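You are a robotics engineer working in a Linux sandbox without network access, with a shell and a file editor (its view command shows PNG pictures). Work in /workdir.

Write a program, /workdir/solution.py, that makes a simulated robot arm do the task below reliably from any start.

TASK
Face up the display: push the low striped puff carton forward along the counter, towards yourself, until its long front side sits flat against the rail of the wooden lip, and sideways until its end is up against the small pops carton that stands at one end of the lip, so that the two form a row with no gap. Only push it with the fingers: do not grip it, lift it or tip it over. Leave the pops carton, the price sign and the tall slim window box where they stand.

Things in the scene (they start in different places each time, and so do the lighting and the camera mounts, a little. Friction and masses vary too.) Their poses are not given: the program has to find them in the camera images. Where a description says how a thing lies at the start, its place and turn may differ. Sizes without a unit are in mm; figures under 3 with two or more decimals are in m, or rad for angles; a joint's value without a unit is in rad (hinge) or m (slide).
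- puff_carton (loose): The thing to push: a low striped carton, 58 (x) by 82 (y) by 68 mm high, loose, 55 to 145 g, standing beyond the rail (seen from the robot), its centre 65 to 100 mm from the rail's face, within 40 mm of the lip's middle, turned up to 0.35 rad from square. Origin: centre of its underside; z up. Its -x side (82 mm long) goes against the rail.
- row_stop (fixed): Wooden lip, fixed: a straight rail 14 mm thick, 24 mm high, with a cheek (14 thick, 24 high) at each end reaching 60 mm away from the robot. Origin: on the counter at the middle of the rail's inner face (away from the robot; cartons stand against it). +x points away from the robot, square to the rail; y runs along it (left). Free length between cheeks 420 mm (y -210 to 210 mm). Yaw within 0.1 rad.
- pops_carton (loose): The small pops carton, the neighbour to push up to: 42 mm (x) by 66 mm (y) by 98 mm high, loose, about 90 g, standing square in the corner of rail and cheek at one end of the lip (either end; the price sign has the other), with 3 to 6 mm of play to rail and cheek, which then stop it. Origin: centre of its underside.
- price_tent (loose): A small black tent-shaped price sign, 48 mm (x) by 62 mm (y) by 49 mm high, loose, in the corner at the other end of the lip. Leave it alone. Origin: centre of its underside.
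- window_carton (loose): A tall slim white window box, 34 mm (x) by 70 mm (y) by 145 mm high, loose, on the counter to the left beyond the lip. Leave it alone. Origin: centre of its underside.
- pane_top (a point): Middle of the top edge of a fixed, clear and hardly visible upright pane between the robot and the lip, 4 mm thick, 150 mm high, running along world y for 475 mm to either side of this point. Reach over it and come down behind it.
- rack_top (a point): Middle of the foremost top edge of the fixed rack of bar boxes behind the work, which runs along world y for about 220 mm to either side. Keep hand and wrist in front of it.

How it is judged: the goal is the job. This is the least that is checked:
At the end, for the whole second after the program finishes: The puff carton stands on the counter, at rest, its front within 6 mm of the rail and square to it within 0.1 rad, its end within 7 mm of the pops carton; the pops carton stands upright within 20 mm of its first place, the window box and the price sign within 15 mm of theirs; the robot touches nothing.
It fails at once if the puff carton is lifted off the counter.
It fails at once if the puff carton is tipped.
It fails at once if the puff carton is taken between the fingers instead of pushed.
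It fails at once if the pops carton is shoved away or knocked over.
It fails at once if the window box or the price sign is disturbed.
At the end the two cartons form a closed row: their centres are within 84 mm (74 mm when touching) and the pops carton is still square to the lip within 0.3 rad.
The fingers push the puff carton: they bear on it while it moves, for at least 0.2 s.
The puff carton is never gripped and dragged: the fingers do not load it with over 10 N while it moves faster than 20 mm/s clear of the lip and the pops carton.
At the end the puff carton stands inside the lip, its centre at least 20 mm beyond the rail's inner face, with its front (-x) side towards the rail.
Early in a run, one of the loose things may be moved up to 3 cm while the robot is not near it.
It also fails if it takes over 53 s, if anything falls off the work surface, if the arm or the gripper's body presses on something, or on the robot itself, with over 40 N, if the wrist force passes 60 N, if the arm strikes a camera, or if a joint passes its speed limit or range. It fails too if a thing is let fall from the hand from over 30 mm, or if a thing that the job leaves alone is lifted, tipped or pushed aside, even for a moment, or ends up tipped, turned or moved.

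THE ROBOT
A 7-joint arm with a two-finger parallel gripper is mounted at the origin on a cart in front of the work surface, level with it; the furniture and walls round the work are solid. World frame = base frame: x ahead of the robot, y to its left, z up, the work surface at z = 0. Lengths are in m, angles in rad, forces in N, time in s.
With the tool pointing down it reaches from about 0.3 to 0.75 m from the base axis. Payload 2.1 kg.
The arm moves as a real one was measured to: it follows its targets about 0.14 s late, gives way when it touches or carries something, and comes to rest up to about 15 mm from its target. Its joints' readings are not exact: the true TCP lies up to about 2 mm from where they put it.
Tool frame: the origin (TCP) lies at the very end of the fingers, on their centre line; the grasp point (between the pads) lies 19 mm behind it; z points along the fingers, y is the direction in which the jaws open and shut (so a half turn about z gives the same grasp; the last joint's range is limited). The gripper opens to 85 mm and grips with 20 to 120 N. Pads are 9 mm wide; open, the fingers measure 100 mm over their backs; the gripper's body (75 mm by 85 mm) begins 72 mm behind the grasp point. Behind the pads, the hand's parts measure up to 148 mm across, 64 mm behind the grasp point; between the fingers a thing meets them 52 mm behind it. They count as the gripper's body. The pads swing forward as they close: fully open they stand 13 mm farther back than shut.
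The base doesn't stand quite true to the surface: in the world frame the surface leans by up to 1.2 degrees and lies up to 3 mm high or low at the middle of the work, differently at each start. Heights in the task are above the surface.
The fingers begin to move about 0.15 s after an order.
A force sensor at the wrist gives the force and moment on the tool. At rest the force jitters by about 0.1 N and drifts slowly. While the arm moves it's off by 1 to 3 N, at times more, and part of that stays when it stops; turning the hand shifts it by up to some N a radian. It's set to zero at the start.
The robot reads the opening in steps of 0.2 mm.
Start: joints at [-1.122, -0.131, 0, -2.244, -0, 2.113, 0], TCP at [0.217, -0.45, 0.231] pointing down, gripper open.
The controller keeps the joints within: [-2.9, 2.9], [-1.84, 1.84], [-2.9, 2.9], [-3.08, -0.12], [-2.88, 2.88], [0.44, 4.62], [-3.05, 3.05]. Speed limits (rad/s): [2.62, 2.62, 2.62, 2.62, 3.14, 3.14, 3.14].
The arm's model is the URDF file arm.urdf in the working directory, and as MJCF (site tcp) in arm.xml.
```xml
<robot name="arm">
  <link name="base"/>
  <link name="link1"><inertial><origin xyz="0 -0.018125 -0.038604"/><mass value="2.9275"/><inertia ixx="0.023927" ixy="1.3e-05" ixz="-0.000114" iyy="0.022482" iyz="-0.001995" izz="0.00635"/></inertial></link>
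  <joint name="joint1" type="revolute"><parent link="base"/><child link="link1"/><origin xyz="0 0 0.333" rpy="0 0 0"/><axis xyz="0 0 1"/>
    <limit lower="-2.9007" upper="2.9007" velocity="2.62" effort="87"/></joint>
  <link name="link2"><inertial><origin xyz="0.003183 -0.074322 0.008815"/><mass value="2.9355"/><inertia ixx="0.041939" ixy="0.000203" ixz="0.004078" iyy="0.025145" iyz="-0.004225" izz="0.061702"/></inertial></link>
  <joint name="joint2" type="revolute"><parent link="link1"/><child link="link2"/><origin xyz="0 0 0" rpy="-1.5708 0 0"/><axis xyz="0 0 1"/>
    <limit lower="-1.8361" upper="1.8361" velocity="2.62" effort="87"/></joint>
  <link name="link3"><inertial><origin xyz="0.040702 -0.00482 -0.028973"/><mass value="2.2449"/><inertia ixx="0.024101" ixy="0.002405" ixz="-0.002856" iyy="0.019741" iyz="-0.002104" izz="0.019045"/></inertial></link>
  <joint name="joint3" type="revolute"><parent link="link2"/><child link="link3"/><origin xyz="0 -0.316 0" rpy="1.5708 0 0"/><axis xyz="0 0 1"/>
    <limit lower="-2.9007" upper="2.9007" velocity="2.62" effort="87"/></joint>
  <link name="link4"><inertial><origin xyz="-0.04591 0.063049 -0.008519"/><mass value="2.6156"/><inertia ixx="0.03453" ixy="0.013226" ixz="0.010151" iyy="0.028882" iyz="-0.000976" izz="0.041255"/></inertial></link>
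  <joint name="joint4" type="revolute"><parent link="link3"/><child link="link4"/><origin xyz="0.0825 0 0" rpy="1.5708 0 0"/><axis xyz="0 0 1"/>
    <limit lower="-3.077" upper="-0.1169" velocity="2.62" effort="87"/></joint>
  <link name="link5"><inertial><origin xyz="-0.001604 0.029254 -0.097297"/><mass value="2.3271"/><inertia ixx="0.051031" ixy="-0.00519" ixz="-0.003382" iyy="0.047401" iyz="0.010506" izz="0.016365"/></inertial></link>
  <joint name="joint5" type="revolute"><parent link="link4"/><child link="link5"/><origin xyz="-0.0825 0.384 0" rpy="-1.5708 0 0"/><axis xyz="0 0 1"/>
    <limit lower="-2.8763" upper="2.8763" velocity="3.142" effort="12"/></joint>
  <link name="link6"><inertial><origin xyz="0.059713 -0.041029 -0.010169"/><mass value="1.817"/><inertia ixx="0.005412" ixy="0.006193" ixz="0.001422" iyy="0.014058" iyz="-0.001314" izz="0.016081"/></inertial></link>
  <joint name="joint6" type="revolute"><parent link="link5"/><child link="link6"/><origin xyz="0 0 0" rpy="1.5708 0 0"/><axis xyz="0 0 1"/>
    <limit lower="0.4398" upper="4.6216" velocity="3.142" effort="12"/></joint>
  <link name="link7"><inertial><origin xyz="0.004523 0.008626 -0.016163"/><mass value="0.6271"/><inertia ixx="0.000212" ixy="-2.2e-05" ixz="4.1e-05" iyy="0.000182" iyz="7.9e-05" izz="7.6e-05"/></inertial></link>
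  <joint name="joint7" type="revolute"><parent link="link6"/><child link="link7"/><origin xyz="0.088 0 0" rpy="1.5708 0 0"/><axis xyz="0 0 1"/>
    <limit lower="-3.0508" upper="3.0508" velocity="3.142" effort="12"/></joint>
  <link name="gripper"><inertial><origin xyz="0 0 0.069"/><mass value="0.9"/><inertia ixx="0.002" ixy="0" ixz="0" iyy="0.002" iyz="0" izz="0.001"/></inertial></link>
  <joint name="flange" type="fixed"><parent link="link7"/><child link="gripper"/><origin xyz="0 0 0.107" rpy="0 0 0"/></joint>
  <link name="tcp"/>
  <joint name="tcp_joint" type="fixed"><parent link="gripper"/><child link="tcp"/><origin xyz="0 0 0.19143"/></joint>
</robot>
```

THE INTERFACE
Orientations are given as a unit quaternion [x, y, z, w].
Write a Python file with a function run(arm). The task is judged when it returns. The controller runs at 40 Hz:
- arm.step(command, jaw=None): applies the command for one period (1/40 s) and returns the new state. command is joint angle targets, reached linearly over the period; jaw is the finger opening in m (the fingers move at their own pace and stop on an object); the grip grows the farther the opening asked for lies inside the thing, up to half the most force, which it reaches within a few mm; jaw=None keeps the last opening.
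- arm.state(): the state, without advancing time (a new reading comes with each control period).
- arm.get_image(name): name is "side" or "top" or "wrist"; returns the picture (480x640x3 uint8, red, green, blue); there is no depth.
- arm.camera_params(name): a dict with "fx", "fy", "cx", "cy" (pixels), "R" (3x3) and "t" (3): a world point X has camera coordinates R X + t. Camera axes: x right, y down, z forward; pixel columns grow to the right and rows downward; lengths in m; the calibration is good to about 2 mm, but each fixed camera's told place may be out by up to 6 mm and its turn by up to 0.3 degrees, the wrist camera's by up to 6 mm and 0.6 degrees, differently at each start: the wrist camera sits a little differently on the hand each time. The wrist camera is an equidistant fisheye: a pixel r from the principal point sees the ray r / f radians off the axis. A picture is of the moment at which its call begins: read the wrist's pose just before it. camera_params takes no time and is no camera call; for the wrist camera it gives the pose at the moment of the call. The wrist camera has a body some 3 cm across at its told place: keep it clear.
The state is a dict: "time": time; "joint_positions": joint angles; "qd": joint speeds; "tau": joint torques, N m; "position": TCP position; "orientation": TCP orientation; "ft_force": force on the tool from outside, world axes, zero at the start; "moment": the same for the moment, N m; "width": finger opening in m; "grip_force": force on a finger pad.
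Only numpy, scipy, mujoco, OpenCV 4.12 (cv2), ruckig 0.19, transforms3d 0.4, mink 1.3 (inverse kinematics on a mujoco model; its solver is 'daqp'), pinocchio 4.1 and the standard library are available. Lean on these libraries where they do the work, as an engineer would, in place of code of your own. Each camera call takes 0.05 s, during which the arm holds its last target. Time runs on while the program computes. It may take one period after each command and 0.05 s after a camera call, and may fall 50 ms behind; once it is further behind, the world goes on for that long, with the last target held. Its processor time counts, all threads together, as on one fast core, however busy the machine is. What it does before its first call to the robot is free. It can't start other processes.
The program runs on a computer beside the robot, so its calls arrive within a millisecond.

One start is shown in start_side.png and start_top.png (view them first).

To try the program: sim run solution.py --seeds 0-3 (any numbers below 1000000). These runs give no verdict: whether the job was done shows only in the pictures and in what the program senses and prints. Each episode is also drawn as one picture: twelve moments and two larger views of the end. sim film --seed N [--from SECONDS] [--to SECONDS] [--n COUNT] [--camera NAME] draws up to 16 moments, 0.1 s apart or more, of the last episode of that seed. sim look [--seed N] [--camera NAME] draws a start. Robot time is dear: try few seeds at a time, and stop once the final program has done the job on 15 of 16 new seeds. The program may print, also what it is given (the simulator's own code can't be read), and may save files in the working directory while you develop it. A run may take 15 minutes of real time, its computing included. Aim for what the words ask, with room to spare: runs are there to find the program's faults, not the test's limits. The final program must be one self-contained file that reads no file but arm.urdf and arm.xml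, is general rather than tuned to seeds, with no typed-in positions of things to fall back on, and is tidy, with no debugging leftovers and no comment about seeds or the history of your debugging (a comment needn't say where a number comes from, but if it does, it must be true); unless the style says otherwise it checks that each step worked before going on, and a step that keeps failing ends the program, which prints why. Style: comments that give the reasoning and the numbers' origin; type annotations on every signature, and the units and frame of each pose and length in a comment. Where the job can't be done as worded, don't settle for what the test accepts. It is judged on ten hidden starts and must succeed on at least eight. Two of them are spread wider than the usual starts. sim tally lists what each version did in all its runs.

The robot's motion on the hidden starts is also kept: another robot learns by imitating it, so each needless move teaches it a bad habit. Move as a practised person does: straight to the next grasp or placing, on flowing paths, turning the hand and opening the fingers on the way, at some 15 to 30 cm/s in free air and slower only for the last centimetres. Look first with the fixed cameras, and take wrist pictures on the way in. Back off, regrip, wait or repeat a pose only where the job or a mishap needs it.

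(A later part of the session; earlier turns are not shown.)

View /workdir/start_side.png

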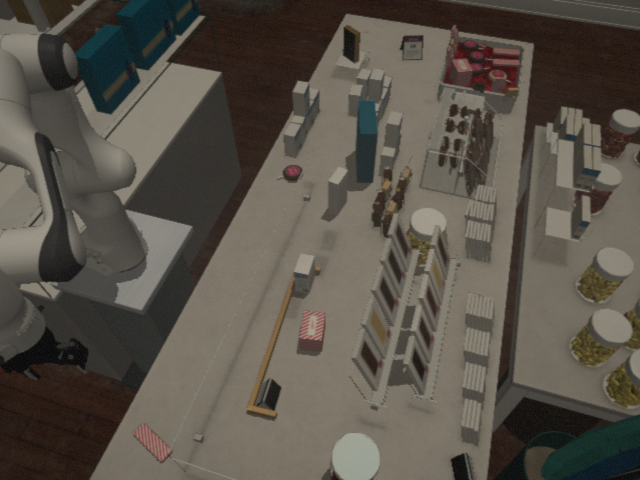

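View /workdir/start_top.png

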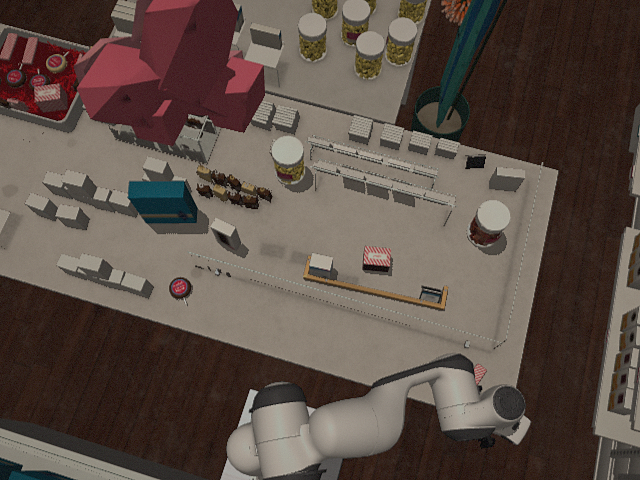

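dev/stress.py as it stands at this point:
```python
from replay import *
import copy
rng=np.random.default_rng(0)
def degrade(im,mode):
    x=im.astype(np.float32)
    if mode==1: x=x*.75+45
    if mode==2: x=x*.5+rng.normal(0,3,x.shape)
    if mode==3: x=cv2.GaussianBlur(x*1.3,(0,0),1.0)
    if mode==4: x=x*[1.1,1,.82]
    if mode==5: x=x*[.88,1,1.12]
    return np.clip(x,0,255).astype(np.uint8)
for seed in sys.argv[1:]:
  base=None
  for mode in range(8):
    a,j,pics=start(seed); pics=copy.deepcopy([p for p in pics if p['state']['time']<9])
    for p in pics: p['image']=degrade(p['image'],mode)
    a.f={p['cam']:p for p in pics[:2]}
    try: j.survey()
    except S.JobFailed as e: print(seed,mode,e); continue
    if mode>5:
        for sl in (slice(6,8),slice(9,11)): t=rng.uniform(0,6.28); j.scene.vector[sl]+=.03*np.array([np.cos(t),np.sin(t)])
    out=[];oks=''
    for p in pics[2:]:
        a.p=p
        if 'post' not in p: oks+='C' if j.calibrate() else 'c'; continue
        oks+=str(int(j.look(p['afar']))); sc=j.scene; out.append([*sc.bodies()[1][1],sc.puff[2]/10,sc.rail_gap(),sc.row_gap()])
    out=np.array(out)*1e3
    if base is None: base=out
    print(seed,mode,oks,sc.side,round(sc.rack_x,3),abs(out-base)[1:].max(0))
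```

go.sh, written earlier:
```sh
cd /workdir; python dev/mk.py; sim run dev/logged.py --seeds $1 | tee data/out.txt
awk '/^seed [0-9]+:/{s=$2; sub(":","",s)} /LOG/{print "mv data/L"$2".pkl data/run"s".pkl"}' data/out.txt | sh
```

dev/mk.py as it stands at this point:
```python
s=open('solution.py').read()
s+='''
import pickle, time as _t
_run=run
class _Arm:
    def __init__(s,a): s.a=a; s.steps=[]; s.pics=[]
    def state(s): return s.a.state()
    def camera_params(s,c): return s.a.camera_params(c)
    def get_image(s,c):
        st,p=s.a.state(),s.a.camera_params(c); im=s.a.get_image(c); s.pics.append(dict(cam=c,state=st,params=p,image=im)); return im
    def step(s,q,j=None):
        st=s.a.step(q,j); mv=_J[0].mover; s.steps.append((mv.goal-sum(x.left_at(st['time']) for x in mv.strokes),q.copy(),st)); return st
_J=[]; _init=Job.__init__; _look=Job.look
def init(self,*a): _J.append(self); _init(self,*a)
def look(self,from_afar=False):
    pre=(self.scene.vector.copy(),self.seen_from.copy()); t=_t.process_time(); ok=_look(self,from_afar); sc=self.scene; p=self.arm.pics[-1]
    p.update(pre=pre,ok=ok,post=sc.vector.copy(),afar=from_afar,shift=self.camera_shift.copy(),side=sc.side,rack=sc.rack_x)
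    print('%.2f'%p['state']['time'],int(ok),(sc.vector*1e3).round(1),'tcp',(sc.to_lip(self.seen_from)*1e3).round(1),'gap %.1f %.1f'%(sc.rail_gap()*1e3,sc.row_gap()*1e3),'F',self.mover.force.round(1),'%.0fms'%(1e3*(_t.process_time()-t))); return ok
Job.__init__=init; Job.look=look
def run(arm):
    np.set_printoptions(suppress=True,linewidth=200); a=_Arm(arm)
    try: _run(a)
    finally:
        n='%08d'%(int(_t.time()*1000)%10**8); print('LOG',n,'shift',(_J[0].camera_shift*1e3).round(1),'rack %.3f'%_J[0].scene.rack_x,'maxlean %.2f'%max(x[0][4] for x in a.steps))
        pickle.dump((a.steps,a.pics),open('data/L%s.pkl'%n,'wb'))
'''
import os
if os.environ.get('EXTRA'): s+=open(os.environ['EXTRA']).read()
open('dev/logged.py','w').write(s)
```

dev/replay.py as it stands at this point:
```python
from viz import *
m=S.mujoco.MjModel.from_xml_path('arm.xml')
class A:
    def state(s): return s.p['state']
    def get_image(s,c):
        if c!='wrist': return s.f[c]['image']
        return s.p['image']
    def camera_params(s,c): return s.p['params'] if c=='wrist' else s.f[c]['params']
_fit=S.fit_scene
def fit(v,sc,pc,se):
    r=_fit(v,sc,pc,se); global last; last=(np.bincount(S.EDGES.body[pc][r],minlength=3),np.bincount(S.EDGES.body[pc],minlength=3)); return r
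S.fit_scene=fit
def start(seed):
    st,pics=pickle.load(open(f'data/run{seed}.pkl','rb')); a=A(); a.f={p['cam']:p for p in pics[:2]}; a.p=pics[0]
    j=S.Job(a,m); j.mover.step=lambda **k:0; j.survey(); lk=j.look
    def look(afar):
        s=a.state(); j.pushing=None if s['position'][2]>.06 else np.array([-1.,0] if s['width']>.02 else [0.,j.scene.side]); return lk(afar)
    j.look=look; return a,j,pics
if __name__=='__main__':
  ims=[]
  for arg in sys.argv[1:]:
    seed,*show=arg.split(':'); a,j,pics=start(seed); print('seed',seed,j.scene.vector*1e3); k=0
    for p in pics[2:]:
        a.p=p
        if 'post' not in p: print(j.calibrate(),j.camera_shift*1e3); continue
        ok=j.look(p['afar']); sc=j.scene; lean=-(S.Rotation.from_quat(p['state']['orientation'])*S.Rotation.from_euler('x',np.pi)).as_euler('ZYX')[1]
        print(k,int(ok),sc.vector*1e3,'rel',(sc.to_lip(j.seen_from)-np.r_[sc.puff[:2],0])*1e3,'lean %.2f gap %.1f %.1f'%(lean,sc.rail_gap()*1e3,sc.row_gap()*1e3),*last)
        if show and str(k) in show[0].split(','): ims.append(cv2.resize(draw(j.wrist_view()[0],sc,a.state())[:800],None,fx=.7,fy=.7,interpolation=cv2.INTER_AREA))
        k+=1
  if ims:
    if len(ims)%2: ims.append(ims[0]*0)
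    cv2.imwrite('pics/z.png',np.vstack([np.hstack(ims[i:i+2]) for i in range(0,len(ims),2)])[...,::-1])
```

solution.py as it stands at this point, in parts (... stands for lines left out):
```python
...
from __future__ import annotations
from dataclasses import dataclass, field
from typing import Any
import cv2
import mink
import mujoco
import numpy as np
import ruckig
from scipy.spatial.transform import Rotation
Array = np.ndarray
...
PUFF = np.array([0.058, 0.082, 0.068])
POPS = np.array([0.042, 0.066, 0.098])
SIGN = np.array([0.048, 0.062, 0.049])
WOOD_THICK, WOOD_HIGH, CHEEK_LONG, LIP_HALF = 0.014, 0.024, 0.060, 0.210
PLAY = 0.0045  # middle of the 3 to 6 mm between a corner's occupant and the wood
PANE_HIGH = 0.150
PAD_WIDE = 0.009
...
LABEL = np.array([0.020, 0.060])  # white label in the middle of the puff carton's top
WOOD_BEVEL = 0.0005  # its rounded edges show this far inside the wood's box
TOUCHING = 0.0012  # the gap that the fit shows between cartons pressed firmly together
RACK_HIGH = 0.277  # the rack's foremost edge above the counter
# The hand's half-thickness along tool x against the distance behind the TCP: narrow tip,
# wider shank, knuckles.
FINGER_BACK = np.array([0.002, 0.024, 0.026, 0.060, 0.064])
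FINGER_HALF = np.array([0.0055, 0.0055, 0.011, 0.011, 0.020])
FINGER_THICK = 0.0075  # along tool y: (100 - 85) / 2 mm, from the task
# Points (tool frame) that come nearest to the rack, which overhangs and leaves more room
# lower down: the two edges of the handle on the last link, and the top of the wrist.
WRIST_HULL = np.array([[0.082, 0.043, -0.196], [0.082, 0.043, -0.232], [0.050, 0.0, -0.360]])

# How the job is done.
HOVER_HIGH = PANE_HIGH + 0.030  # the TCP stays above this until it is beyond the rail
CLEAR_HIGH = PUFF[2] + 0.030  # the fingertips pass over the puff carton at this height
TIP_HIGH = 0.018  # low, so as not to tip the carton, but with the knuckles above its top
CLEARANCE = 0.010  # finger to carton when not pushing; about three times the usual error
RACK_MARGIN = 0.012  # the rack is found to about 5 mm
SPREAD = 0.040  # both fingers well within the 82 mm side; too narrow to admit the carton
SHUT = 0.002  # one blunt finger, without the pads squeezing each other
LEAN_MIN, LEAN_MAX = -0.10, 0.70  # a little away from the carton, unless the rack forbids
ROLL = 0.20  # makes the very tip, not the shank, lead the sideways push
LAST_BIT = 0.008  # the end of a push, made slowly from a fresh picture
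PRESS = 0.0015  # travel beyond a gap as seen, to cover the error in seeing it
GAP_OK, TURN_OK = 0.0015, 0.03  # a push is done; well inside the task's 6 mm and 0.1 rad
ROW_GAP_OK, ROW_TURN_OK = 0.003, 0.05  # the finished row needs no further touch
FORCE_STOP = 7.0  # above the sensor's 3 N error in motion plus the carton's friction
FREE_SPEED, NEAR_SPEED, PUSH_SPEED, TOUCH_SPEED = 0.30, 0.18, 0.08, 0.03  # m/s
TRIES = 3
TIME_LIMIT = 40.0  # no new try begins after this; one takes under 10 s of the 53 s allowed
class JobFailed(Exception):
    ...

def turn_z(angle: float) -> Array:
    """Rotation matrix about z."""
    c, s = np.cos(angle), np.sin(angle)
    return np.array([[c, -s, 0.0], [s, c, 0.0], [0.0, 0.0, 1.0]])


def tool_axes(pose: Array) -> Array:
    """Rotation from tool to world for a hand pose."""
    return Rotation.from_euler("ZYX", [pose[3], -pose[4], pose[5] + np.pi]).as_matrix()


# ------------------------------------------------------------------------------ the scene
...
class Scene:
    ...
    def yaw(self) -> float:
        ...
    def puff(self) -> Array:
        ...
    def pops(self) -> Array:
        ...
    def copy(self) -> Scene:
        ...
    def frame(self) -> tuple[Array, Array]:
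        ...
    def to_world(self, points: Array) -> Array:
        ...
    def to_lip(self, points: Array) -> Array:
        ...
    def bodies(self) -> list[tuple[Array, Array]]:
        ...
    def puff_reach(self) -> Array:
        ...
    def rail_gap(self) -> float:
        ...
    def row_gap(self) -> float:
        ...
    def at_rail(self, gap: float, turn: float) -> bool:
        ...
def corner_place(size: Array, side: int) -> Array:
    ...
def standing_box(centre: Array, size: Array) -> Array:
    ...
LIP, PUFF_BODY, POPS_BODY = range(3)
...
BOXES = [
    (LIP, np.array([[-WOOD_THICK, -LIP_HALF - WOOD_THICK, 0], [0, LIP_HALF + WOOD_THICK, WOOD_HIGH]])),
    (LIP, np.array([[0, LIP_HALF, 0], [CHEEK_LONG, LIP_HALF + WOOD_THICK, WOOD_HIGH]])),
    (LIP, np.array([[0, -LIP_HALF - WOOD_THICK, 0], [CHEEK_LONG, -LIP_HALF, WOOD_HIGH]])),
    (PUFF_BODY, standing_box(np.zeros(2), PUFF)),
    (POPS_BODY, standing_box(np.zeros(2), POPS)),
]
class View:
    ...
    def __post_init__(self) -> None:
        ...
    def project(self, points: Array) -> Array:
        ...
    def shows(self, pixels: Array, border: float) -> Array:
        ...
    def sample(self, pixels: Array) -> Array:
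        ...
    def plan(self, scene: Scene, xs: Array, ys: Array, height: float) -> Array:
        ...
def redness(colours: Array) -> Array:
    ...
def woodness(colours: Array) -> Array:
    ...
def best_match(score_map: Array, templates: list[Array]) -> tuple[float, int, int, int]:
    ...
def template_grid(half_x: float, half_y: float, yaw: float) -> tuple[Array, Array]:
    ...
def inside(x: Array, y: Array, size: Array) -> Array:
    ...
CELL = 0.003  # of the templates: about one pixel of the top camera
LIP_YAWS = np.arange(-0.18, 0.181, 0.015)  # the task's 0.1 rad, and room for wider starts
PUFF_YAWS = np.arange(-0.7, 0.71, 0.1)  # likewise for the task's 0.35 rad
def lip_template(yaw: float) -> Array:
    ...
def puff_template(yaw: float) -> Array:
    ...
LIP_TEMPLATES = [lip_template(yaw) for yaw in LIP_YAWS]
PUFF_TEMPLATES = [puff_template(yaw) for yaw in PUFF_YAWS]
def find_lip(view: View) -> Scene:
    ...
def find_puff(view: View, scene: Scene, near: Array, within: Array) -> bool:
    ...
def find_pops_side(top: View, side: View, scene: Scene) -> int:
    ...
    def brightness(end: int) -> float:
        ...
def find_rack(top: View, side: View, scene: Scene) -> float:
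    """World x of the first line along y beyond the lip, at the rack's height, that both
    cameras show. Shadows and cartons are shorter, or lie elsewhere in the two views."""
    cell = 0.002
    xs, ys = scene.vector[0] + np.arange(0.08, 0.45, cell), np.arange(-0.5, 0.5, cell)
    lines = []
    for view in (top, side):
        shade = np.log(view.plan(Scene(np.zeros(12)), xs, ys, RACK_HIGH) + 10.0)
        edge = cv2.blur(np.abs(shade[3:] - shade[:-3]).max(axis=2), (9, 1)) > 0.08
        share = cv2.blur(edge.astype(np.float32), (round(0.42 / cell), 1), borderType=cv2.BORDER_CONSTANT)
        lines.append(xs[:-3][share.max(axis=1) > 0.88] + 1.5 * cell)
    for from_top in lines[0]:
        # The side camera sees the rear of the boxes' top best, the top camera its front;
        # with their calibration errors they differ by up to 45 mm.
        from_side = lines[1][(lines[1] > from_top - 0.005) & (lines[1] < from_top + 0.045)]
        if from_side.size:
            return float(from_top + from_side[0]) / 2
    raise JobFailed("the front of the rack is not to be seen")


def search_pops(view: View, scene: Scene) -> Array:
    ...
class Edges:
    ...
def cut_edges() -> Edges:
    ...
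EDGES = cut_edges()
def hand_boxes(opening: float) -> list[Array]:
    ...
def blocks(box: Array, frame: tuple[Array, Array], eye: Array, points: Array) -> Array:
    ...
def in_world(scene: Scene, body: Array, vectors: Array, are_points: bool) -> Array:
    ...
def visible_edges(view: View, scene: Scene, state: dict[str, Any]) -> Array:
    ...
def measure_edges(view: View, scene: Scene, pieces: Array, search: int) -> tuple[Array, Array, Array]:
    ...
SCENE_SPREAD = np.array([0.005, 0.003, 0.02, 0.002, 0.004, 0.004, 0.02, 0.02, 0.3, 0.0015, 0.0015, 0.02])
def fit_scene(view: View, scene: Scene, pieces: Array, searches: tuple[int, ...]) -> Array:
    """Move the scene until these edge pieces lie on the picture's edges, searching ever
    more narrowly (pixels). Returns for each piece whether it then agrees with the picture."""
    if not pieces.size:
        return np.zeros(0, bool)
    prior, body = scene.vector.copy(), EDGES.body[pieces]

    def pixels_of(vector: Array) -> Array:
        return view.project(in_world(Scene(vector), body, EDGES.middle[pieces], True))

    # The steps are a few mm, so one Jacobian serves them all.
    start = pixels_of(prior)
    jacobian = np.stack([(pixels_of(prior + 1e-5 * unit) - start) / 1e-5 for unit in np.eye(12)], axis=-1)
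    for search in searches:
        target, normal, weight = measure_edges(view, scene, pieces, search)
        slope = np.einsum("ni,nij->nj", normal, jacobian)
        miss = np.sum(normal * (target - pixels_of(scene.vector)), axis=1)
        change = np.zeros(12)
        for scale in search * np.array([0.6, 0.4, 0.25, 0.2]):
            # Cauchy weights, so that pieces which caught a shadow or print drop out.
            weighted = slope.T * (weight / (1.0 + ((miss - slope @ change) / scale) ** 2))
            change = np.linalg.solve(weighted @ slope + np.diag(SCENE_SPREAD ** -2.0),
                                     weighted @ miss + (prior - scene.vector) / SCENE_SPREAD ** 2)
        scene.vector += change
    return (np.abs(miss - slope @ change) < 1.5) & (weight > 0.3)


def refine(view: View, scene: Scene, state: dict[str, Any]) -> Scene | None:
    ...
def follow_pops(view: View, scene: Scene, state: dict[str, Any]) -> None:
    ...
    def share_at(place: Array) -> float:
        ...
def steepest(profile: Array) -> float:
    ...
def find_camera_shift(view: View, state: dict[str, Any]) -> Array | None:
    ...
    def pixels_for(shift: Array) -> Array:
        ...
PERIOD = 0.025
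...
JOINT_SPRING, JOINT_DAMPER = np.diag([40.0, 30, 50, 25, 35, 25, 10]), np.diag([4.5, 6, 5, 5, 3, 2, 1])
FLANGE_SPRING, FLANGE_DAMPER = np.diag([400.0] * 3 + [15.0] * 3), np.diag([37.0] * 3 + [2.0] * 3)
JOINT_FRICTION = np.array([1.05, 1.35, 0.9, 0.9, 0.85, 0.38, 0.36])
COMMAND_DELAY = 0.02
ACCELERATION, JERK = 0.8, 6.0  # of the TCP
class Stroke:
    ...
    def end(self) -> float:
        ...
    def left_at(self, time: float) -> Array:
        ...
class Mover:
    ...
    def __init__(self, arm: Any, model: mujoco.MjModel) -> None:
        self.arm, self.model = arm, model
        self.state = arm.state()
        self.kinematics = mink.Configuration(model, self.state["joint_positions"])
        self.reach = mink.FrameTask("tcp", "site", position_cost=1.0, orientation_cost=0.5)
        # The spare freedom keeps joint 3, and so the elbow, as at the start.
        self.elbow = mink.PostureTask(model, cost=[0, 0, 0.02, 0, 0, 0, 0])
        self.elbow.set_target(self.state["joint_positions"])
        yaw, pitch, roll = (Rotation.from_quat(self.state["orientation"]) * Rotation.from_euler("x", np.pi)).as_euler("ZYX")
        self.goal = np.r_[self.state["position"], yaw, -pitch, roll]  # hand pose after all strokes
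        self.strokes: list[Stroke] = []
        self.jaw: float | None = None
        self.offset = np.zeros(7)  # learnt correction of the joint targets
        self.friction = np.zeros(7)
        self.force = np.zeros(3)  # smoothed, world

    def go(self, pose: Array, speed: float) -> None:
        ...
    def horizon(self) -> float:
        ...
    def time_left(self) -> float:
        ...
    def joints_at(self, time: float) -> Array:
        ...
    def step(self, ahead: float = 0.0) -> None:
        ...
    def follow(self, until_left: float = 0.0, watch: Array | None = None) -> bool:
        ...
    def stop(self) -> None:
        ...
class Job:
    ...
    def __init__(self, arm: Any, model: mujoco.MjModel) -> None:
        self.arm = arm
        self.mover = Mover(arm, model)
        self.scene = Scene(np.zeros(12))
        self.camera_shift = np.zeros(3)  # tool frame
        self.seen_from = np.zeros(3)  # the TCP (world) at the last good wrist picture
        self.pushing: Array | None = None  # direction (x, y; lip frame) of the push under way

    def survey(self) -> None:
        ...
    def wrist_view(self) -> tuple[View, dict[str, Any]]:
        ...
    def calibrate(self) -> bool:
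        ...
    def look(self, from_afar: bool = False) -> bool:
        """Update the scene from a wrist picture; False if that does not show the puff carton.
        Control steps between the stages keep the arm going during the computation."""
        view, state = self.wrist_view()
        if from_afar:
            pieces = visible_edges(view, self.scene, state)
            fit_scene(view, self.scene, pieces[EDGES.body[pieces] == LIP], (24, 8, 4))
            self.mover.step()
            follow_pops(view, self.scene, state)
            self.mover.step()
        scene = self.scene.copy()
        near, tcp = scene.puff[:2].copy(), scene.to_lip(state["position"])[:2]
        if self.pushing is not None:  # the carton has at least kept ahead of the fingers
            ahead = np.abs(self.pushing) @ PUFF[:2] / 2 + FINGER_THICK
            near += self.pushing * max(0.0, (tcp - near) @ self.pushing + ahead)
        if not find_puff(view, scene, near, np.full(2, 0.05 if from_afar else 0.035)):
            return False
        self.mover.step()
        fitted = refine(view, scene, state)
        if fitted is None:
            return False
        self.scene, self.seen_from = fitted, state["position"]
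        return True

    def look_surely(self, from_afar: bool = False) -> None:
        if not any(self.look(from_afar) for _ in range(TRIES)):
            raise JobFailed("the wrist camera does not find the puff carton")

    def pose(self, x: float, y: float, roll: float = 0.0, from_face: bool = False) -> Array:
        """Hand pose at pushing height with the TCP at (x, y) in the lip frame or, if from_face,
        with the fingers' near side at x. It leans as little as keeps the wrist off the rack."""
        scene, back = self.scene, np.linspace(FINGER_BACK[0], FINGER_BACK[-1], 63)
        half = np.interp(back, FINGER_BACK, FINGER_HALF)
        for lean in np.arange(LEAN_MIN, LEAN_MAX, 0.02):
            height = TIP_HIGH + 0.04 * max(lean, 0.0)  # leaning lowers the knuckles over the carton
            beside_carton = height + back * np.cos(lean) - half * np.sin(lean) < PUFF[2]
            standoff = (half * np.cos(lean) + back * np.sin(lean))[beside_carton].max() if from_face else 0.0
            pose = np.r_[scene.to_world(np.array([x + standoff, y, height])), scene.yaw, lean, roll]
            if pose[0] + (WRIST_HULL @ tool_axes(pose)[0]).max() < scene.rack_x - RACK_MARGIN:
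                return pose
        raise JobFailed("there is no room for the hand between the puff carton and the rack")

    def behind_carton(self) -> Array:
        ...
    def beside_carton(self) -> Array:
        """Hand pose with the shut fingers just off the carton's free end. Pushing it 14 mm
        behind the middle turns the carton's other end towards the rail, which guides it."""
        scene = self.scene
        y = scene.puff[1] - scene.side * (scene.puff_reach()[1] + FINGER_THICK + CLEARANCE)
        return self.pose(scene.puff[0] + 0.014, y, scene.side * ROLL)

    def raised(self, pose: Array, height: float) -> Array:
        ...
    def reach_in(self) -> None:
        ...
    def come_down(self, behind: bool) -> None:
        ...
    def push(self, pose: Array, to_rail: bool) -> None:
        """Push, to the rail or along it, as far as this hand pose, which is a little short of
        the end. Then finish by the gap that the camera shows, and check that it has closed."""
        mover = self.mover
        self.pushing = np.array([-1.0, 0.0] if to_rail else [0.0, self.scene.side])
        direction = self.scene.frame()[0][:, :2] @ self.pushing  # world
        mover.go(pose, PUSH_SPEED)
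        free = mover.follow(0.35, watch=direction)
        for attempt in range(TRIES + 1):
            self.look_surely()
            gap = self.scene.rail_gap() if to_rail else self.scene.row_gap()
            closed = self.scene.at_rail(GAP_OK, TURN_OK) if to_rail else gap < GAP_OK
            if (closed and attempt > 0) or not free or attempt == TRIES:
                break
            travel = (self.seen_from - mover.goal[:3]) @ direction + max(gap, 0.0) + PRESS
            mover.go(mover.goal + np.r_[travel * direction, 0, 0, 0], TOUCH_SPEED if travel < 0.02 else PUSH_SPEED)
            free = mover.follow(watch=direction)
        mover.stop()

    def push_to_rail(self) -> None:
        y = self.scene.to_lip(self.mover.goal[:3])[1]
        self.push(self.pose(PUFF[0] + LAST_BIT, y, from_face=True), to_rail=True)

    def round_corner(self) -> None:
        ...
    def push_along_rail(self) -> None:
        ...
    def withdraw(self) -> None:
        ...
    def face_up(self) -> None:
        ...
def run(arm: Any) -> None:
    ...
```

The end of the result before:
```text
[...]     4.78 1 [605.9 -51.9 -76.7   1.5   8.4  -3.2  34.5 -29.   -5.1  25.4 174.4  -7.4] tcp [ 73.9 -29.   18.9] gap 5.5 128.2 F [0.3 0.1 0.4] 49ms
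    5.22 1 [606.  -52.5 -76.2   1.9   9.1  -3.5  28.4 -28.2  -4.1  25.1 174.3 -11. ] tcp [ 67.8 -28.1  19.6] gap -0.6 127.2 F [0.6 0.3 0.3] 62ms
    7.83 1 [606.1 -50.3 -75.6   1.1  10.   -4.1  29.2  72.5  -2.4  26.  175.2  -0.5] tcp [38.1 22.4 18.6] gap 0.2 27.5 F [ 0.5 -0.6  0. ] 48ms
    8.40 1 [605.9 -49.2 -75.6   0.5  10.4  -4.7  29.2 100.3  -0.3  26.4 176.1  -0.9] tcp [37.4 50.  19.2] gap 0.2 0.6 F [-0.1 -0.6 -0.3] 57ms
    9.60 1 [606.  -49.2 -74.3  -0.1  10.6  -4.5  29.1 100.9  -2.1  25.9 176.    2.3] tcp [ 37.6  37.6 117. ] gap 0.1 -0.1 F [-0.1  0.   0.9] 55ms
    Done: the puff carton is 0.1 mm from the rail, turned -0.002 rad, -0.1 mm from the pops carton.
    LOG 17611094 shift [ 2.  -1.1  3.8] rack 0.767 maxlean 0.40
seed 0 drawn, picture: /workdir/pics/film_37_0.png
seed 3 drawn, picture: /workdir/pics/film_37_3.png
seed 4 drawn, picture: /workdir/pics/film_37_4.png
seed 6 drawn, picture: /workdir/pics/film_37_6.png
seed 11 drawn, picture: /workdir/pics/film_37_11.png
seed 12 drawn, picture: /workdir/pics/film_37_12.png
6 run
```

```bash
cd /workdir; python - <<'E'
import sys; sys.path.insert(0,'dev')
from replay import *
for s in (0,3,4,6,11,12):
    st,_=pickle.load(open(f'data/run{s}.pkl','rb')); e=np.array([(x[2]['position']-x[0][:3])*1e3 for x in st]); t=np.array([x[2]['time'] for x in st]); q=np.array([x[1] for x in st]); dt=np.diff(t)
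    print(s,abs(e).max(0),t[abs(e).argmax(0)],'gaps',np.round(dt[dt>.03]*1e3),'cmd rate',(abs(np.diff(q,axis=0))/dt[:,None]).max(0),'minz',min(x[2]['position'][2] for x in st).round(3))
a,j,pics=start(11); a.p=pics[2]; j.calibrate(); a.p=pics[3]; j.look(True); im0=draw(j.wrist_view()[0],j.scene,a.state()); a.p=pics[4]; print(j.look(True)); v,st=j.wrist_view(); sc=j.scene.copy(); S.find_puff(v,sc,sc.puff[:2],np.full(2,.05)); print(sc.vector*1e3);S.fit_scene(v,sc,S.visible_edges(v,sc,st),(11,6,3))
cv2.imwrite('pics/z.png',np.vstack([im0[100:700],draw(v,sc,st,2)[:700]])[...,::-1])
E
python dev/replay.py 3 | cut -c1-200
```

View /workdir/pics/z.png

```text
0 [1.9 1.8 2.4] [6.4 4.3 0.5] gaps [75. 75. 75. 75. 75. 75. 75. 75.] cmd rate [1.3 1.7 0.3 2.4 0.8 0.9 0.9] minz 0.016
3 [2.1 1.9 2.5] [5.2 5.4 0.6] gaps [75. 75. 75. 75. 75. 75. 75. 75. 75.] cmd rate [1.2 1.1 0.2 1.3 0.8 0.8 1. ] minz 0.011
4 [2.4 2.3 2.4] [5.6 8.6 0.6] gaps [75. 75. 75. 75. 75. 75. 75. 75.] cmd rate [1.4 1.3 0.4 1.5 0.8 0.9 1. ] minz 0.018
6 [2.1 1.5 2.4] [5.6 8.4 0.5] gaps [75. 75. 75. 75. 75. 75. 75. 75.] cmd rate [1.3 1.6 0.3 2.1 0.8 0.8 1. ] minz 0.018
11 [2.  1.9 2.6] [5.7 8.2 0.5] gaps [75. 75. 75. 75. 75. 75. 75. 75. 75. 75.] cmd rate [1.2 1.2 0.3 0.9 1.1 1.6 1.1] minz 0.013
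12 [2.5 1.7 2.6] [5.5 8.8 0.5] gaps [75. 75. 75. 75. 75. 75. 75. 75. 75.] cmd rate [1.2 0.9 0.3 1.  0.9 1.4 1. ] minz 0.02
False
[ 609.3  -76.1 -105.    -3.9    1.3   -0.9   70.2   33.3 -300.    25.2  173.1   -3.2]
seed 3 [ 556.   -84.    15.     0.     0.     0.    67.    -6.  -200.    25.5 -172.5    0. ]
True [ 0.5 -0.4  3.2]
0 1 [ 559.2  -81.5    8.2   -3.2    1.5    2.9   66.9   -0.1 -239.8   23.7 -167.4   10.3] rel [-21.6 -19.8 182.2] lean 0.03 gap 37.9 92.0 [33 10 17] [40 18 20]
1 1 [ 559.1  -80.     7.7   -4.2    3.8    4.3   67.2   -1.5 -234.2   23.7 -168.4    9.7] rel [ 37.7  -5.4 129.7] lean 0.08 gap 38.2 91.8 [32 15 11] [38 16 18]
2 1 [ 558.9  -79.8    7.4   -2.5    4.9    4.3   52.6   -3.8 -109.8   24.1 -168.4    7.2] rel [41.8 -3.2 17.9] lean -0.03 gap 23.6 89.4 [26 12  4] [27 16  6]
3 1 [ 558.5  -79.2    6.2   -5.6    6.6    4.3   34.2   -9.7    0.4   24.3 -168.3    6.5] rel [36.3  1.3 19.4] lean -0.10 gap 5.2 83.4 [25 14  3] [30 16  6]
4 1 [ 558.2  -76.5    7.9   -6.3    8.3    3.9   28.7  -12.6   -6.8   23.  -167.6   16.7] rel [36.   1.1 19.9] lean -0.10 gap -0.3 79.8 [24 16  4] [26 16  6]
5 1 [ 558.2  -82.     8.6   -5.9    7.2    4.5   28.4  -61.4   -3.5   24.4 -169.2   10.7] rel [10.4 49.8 17.8] lean -0.10 gap -0.6 32.5 [23 14  5] [27 18  8]
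6 1 [ 558.6  -83.     9.3   -6.5    7.7    5.2   28.4  -93.6   -0.3   25.1 -169.6    9.5] rel [ 6.9 49.7 19. ] lean -0.10 gap -0.6 0.8 [21 14  8] [24 15  9]
7 1 [ 558.8  -82.4    7.8   -7.     8.     4.9   28.4  -93.8    1.    24.8 -169.5    2. ] rel [  7.   61.5 117.2] lean -0.10 gap -0.6 0.5 [27 17 12] [32 17 12]
```

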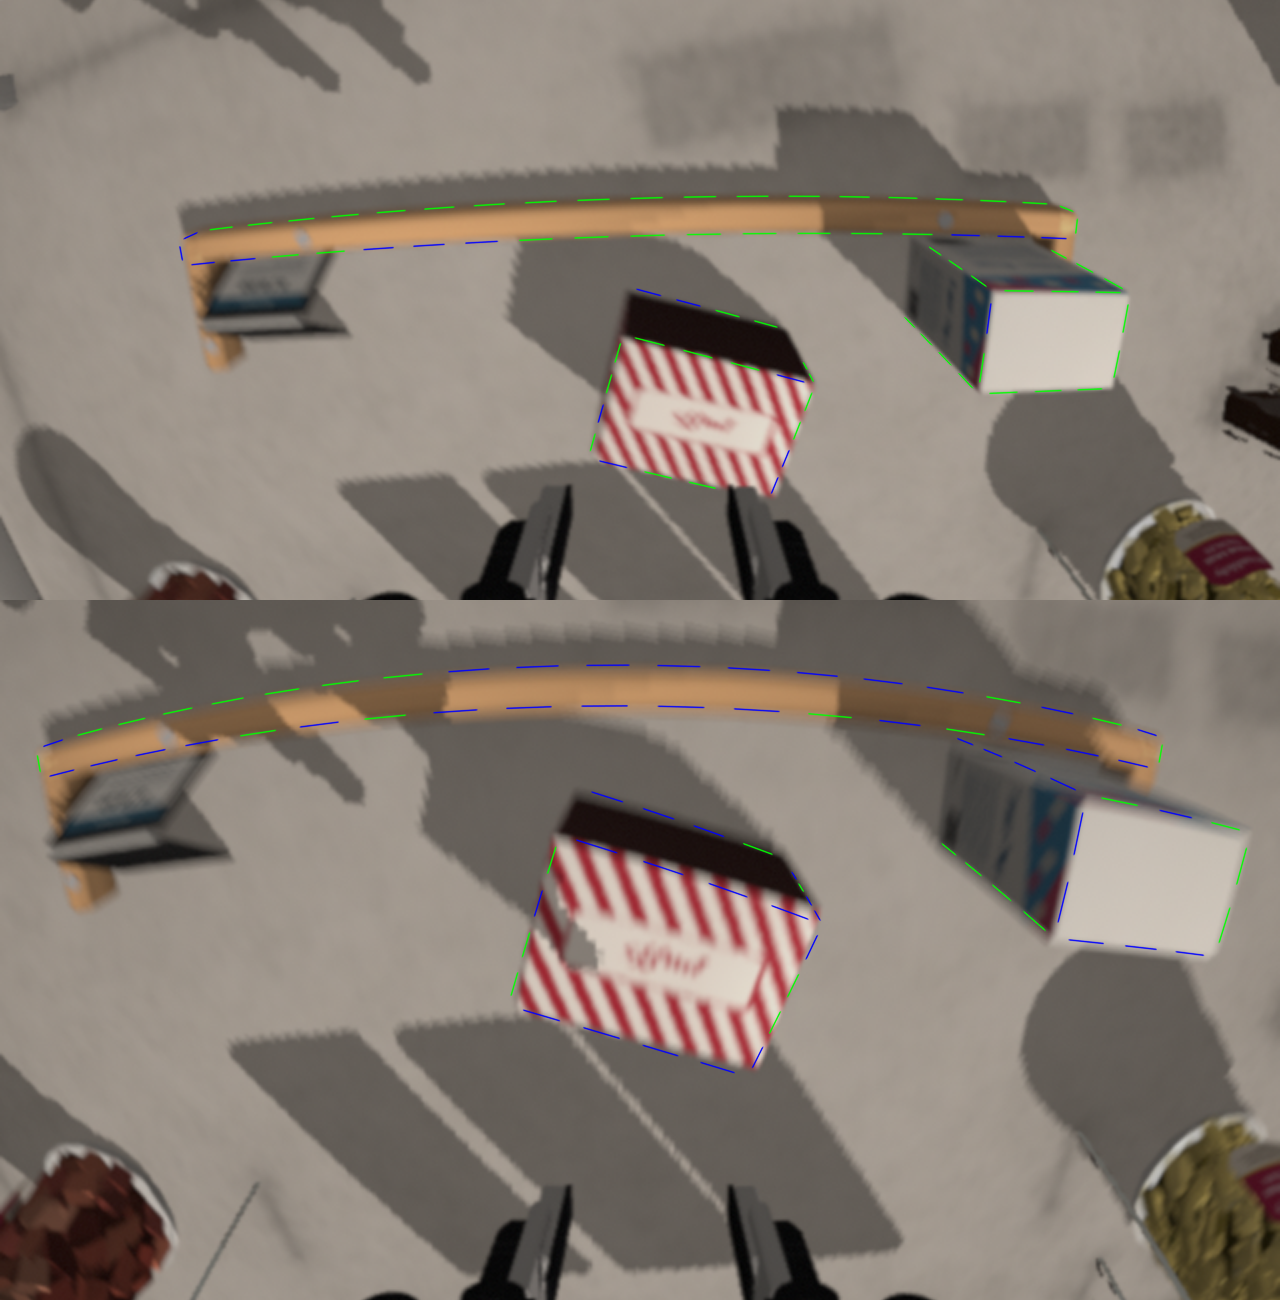

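```bash
cd /workdir; python - <<'E'
s=open('solution.py').read()
def rep(a,b):
    global s
    assert s.count(a)==1,(s.count(a),a); s=s.replace(a,b)
rep('''FINGER_HALF = np.array([0.0055, 0.0055, 0.011, 0.011, 0.020])''','''FINGER_HALF = np.array([0.0045, 0.0045, 0.009, 0.009, 0.020])''')
rep('''# lower down: the two edges of the handle on the last link, and the top of the wrist.''','''# lower down: the two edges of the handle on the last link, and the top of the wrist. They
# are those of a Franka arm, which this one matches in the side camera's pictures.''')
rep('''def tool_axes(''','''def hand_pose(state: dict[str, Any]) -> Array:
    """The hand pose in a state of the arm."""
    upright = Rotation.from_quat(state["orientation"]) * Rotation.from_euler("x", np.pi)
    return np.r_[state["position"], upright.as_euler("ZYX") * [1, -1, 1]]


def tip_height(lean: float) -> float:
    """Pushing height of the TCP above the counter; leaning lowers the knuckles over the carton."""
    return TIP_HIGH + 0.04 * max(lean, 0.0)


def standoff(lean: float) -> float:
    """How far the TCP is beyond the carton's back (lip x) when the fingers' sides touch it."""
    back = np.linspace(FINGER_BACK[0], FINGER_BACK[-1], 63)
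    half = np.interp(back, FINGER_BACK, FINGER_HALF)
    below_top = tip_height(lean) + back * np.cos(lean) - half * np.sin(lean) < PUFF[2]
    return float((half * np.cos(lean) + back * np.sin(lean))[below_top].max())


def tool_axes(''')
rep('''        yaw, pitch, roll = (Rotation.from_quat(self.state["orientation"]) * Rotation.from_euler("x", np.pi)).as_euler("ZYX")
        self.goal = np.r_[self.state["position"], yaw, -pitch, roll]  # hand pose after all strokes''','''        self.goal = hand_pose(self.state)  # where all the strokes end''')
a=s.index("        scene, back = self.scene, np.linspace"); b=s.index("            if pose[0] + (WRIST")
s=s[:a]+'''        scene = self.scene
        for lean in np.arange(LEAN_MIN, LEAN_MAX, 0.02):
            tcp = np.array([x + (standoff(lean) if from_face else 0.0), y, tip_height(lean)])
            pose = np.r_[scene.to_world(tcp), scene.yaw, lean, roll]
'''+s[b:]
rep("self.seen_from = np.zeros(3)  # the TCP (world) at","self.seen_from = np.zeros(6)  # the hand pose at")
rep('fitted, state["position"]','fitted, hand_pose(state)')
rep('''            travel = (self.seen_from - mover.goal[:3]) @ direction + max(gap, 0.0) + PRESS
''','''            travel = (self.seen_from - mover.goal)[:3] @ direction + max(gap, 0.0) + PRESS
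            if to_rail:  # the fingers also have the carton to square, and lose reach as they straighten
                travel += abs(self.scene.puff[2]) * SPREAD / 2 + standoff(self.seen_from[4]) - standoff(mover.goal[4])
''')
rep('''        y = self.scene.to_lip(self.mover.goal[:3])[1]
        self.push(''','''        """Straight to the rail, unless that would leave the fingers no room between carton
        and price sign: then aslant, by as much as their friction safely carries."""
        scene = self.scene
        y = scene.to_lip(self.mover.goal[:3])[1]
        room = LIP_HALF - PLAY - SIGN[1] - PUFF[1] / 2 + scene.side * y
        y += scene.side * np.clip(FINGER_ROOM - room, 0.0, 0.3 * max(scene.rail_gap(), 0.0))
        self.push(''')
rep('''RACK_MARGIN =''','''FINGER_ROOM = 0.045  # the shut, rolled fingers take 26 mm, with about a CLEARANCE each side
RACK_MARGIN =''')
rep('''        if not any(self.look(from_afar) for _ in range(TRIES)):
            raise JobFailed("the wrist camera does not find the puff carton")''','''        """Motion can blur a picture, so the last tries are made at rest."""
        if self.look(from_afar) or self.look(from_afar):
            return
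        self.mover.follow()
        if not any(self.look(from_afar) for _ in range(TRIES)):
            raise JobFailed("the wrist camera does not find the puff carton")''')
rep("(np.abs(miss - slope @ change) < 1.5)","(np.abs(miss - slope @ change) < 1.8)")
a=s.index("    lines = []\n"); b=s.index('    raise JobFailed("the front of the rack')
s=s[:a]+'''    shares = []
    for view in (top, side):
        shade = np.log(view.plan(Scene(np.zeros(12)), xs, ys, RACK_HIGH) + 10.0)
        edge = cv2.blur(np.abs(shade[3:] - shade[:-3]).max(axis=2), (9, 1)) > 0.08
        # Per x, the greatest share of a stretch as long as the rack that has an edge.
        stretch = cv2.blur(edge.astype(np.float32), (round(0.42 / cell), 1), borderType=cv2.BORDER_CONSTANT)
        shares.append(stretch.max(axis=1))
    for needed in (0.88, 0.78):  # poor light leaves gaps in the line
        in_top, in_side = (xs[:-3][share > needed] + 1.5 * cell for share in shares)
        for x in in_top:
            # The side camera shows the rear of the boxes' tops best, the top camera their
            # front; with the calibration errors these differ by up to 45 mm.
            partners = in_side[(in_side > x - 0.005) & (in_side < x + 0.045)]
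            if partners.size:
                return float(x + partners[0]) / 2
'''+s[b:]
open('solution.py','w').write(s)
for f,a,b in(('dev/mk.py','sc.to_lip(self.seen_from)','sc.to_lip(self.seen_from[:3])'),('dev/replay.py','sc.to_lip(j.seen_from)','sc.to_lip(j.seen_from[:3])')):
    t=open(f).read().replace(a,b); open(f,'w').write(t)
E
awk 'length>120{print FILENAME": "FNR": "length}' solution.py
python dev/stress.py 0 3 4 6 11 12 | awk '$3 ~ /0|c/ || /cannot|seen/ || $NF+0>2.5'
cat > dev/x2.py <<'E'
# fault injection: both cartons' estimates jump 3 cm (as if they had been moved), the puff's after the first wrist picture; tight-sign branch forced
FINGER_ROOM=0.2
_sv=Job.survey; _lk=Job.look; _n=[0]
def sv(self):
    _sv(self); self.scene.pops[:2]+=[-0.018,self.scene.side*0.024]
def lk(self,from_afar=False):
    ok=_lk(self,from_afar); _n[0]+=1
    if _n[0]==1: self.scene.puff[:2]+=[-0.024,0.018]
    return ok
Job.survey=sv; Job.look=lk
E
EXTRA=dev/x2.py sh dev/go.sh 13,14,15
```

```text
solution.py: 443: 121
solution.py: 667: 127
4 4 C111111 1 0.77 [0.3 0.5 0.8 0.2 0.2 2.7]
6 7 C111111 -1 0.779 [0.1 0.  0.1 0.  0.1 3.4]
11 0 C10111111 1 0.767 [0. 0. 0. 0. 0. 0.]
11 1 C10111111 1 0.772 [1.2 1.4 1.2 3.9 0.7 1.4]
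11 2 C10111111 1 0.759 [1.1 1.6 0.9 1.1 0.2 0.5]
11 3 C10111111 1 0.772 [0.6 1.2 0.9 2.1 0.3 1.4]
11 4 C10111111 1 0.767 [1.1 0.4 1.5 1.5 1.7 4.6]
11 5 C10111111 1 0.767 [0.3 1.7 1.2 1.2 0.2 1.6]
11 6 C10111111 1 0.767 [0.2 1.6 1.6 0.5 0.2 0.7]
11 7 C10111111 1 0.767 [0.2 3.5 0.3 0.5 0.3 0.3]
12 3 C0111111 1 0.767 [0.7 0.1 0.5 0.4 0.4 1. ]
seed 13: ran (10.36 s, 0.06 s of it while the program computed)
  peaks (forces smoothed over 0.04 s; joint_speed as a share of its limit): {'wrist_N': 2.13, 'joint_speed': 0.3}
  printed:
    2.78 1 [ 543.6  100.7  -57.4    0.1   -4.3    1.7   68.5   34.1 -358.8   27.8  174.8   -2.3] tcp [ 61.   17.4 178.7] gap 39.5 65.4 F [0.5 0.8 0.8] 109ms
    3.16 1 [ 543.4  101.1  -56.2    0.7   -5.5    2.9   69.    33.4 -345.9   27.5  174.3   -3.7] tcp [101.1  33.  130.9] gap 40.0 65.7 F [ 0.4 -0.6  0.7] 98ms
    4.81 1 [ 544.4   99.5  -56.9    0.5   -5.9    3.3   51.4   31.  -124.8   27.1  173.9   -6.3] tcp [91.  33.  18.3] gap 22.4 67.8 F [ 0.6 -0.3 -0.1] 52ms
    5.31 1 [544.7  99.8 -58.5   1.   -7.4   3.8  29.9  31.1   1.7  26.9 174.   -9. ] tcp [65.5 36.8 18.2] gap 0.9 67.7 F [ 2.1 -0.6  0.1] 57ms
    7.11 1 [545.3 100.1 -59.1   1.7 -10.9   5.3  29.8  73.1  -2.4  27.3 173.5   6.8] tcp [37.9 23.3 18.2] gap 0.8 25.2 F [ 1.4 -1.1  0.1] 62ms
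    7.58 1 [544.9 100.4 -58.8   1.9 -13.2   5.5  29.8  99.3  -1.1  27.  174.3   7.4] tcp [36.9 49.5 17.6] gap 0.8 -0.2 F [ 1.6 -1.3  0.2] 53ms
    8.78 1 [544.4 101.4 -56.7   1.1 -14.4   6.4  29.6 100.1  -1.7  26.9 174.8   3.6] tcp [ 35.5  37.2 117.5] gap 0.6 -0.5 F [ 0.5 -0.4  1.2] 72ms
    Done: the puff carton is 0.6 mm from the rail, turned -0.002 rad, -0.5 mm from the pops carton.
    LOG 17823051 shift [-0.1  2.8  1.8] rack 0.774 maxlean 0.00
seed 14: ran (11.02 s, 0.07 s of it while the program computed)
  peaks (forces smoothed over 0.04 s; joint_speed as a share of its limit): {'wrist_N': 2.02, 'joint_speed': 0.46}
  printed:
    2.67 1 [612.6  29.7  62.8  -2.1   3.7  -2.3  88.4   2.  156.1  26.2 173.5  -2. ] tcp [ 43.4  -3.2 181.3] gap 59.4 96.3 F [0.6 0.8 0.6] 123ms
    3.19 1 [612.2  28.2  61.1  -1.    2.6  -4.8  88.6   2.6 155.   26.  174.5   3.8] tcp [105.8  22.6 121.9] gap 59.6 96.7 F [0.6 0.3 0.4] 82ms
    5.04 1 [612.4  27.1  60.6  -0.8   3.2  -4.5  54.   15.6  12.1  25.3 174.2  -4.4] tcp [100.3  21.3  27.2] gap 25.0 83.4 F [0.9 0.  0.4] 67ms
    5.64 1 [612.5  26.9  61.4  -0.4   4.8  -4.5  29.1  19.8  -0.9  25.2 174.2  -5.9] tcp [71.7 25.6 22.7] gap 0.1 79.2 F [ 1.6 -0.2 -0.1] 61ms
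    7.69 1 [613.   28.5  63.2  -0.5   4.1  -4.7  29.3  72.9  -2.7  26.3 174.9  -5.1] tcp [38.  22.8 18.8] gap 0.3 26.8 F [ 0.2  0.  -0.3] 50ms
    8.24 1 [612.6  29.8  63.6  -0.7   3.6  -5.3  29.3 100.4  -1.9  26.6 175.9  -1.5] tcp [37.1 50.2 19. ] gap 0.3 0.4 F [ 0.5  0.3 -0.3] 51ms
    9.44 1 [612.5  30.1  65.2  -1.9   3.4  -5.4  29.2 100.9  -4.8  26.3 176.3   1.1] tcp [ 37.4  37.4 117.4] gap 0.2 0.2 F [0.1 0.1 0.3] 55ms
    Done: the puff carton is 0.2 mm from the rail, turned -0.005 rad, 0.2 mm from the pops carton.
    LOG 17824560 shift [-2.3  0.8  0.7] rack 0.764 maxlean 0.52
seed 15: ran (11.15 s, 0.07 s of it while the program computed)
  peaks (forces smoothed over 0.04 s; joint_speed as a share of its limit): {'wrist_N': 2.14, 'joint_speed': 0.28}
  printed:
    2.42 0 [ 606.8  -17.5  -96.6   -0.7    1.3    0.2   82.   -33.  -100.    25.5  169.5    0. ] tcp [-605.6  -41.1    1.5] gap 53.0 127.3 F [-0.6  0.7  0.9] 114ms
    2.88 1 [ 604.2  -16.9 -103.1   -6.5    1.7   -0.2   85.8  -34.4 -116.7   25.9  170.4   -2.2] tcp [ 99.8 -24.5 132.9] gap 56.8 129.6 F [-0.4  0.4  0.2] 108ms
    4.75 1 [ 601.7  -16.  -101.3   -5.     3.7   -0.5   53.9  -30.6   -0.6   26.3  170.6    1.1] tcp [ 96.1 -26.2  20.8] gap 24.9 126.1 F [0.4 0.1 0.5] 59ms
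    5.40 1 [ 602.6  -16.4 -103.    -4.1    2.8   -0.3   28.5  -27.    -1.7   26.5  170.6    2.1] tcp [ 67.3 -21.5  16. ] gap -0.5 122.4 F [ 1.2 -0.4  0.2] 57ms
    7.90 1 [ 602.7  -16.3 -105.4   -3.3    5.3    0.4   29.5   72.1    3.8   26.5  171.1    5.2] tcp [38.1 21.2 16.6] gap 0.5 23.8 F [-0.3 -0.9  0.7] 51ms
    8.38 1 [ 602.4  -15.7 -105.4   -2.7    5.7    1.5   29.3   95.7    0.4   26.4  171.5    6.4] tcp [37.5 45.6 16.4] gap 0.3 0.6 F [-0.2 -0.6  0.8] 55ms
    9.57 1 [ 603.6  -16.  -102.4   -3.1    6.3    3.5   29.1   96.5   -3.7   26.1  171.7    1.2] tcp [ 36.3  34.1 116.2] gap 0.1 0.0 F [-0.8  0.   1. ] 58ms
    Done: the puff carton is 0.1 mm from the rail, turned -0.004 rad, 0.0 mm from the pops carton.
    LOG 17832223 shift [ 0.4 -6.   2.7] rack 0.767 maxlean 0.36
seed 13 drawn, picture: /workdir/pics/film_40_13.png
seed 14 drawn, picture: /workdir/pics/film_40_14.png
seed 15 drawn, picture: /workdir/pics/film_40_15.png
3 run
```

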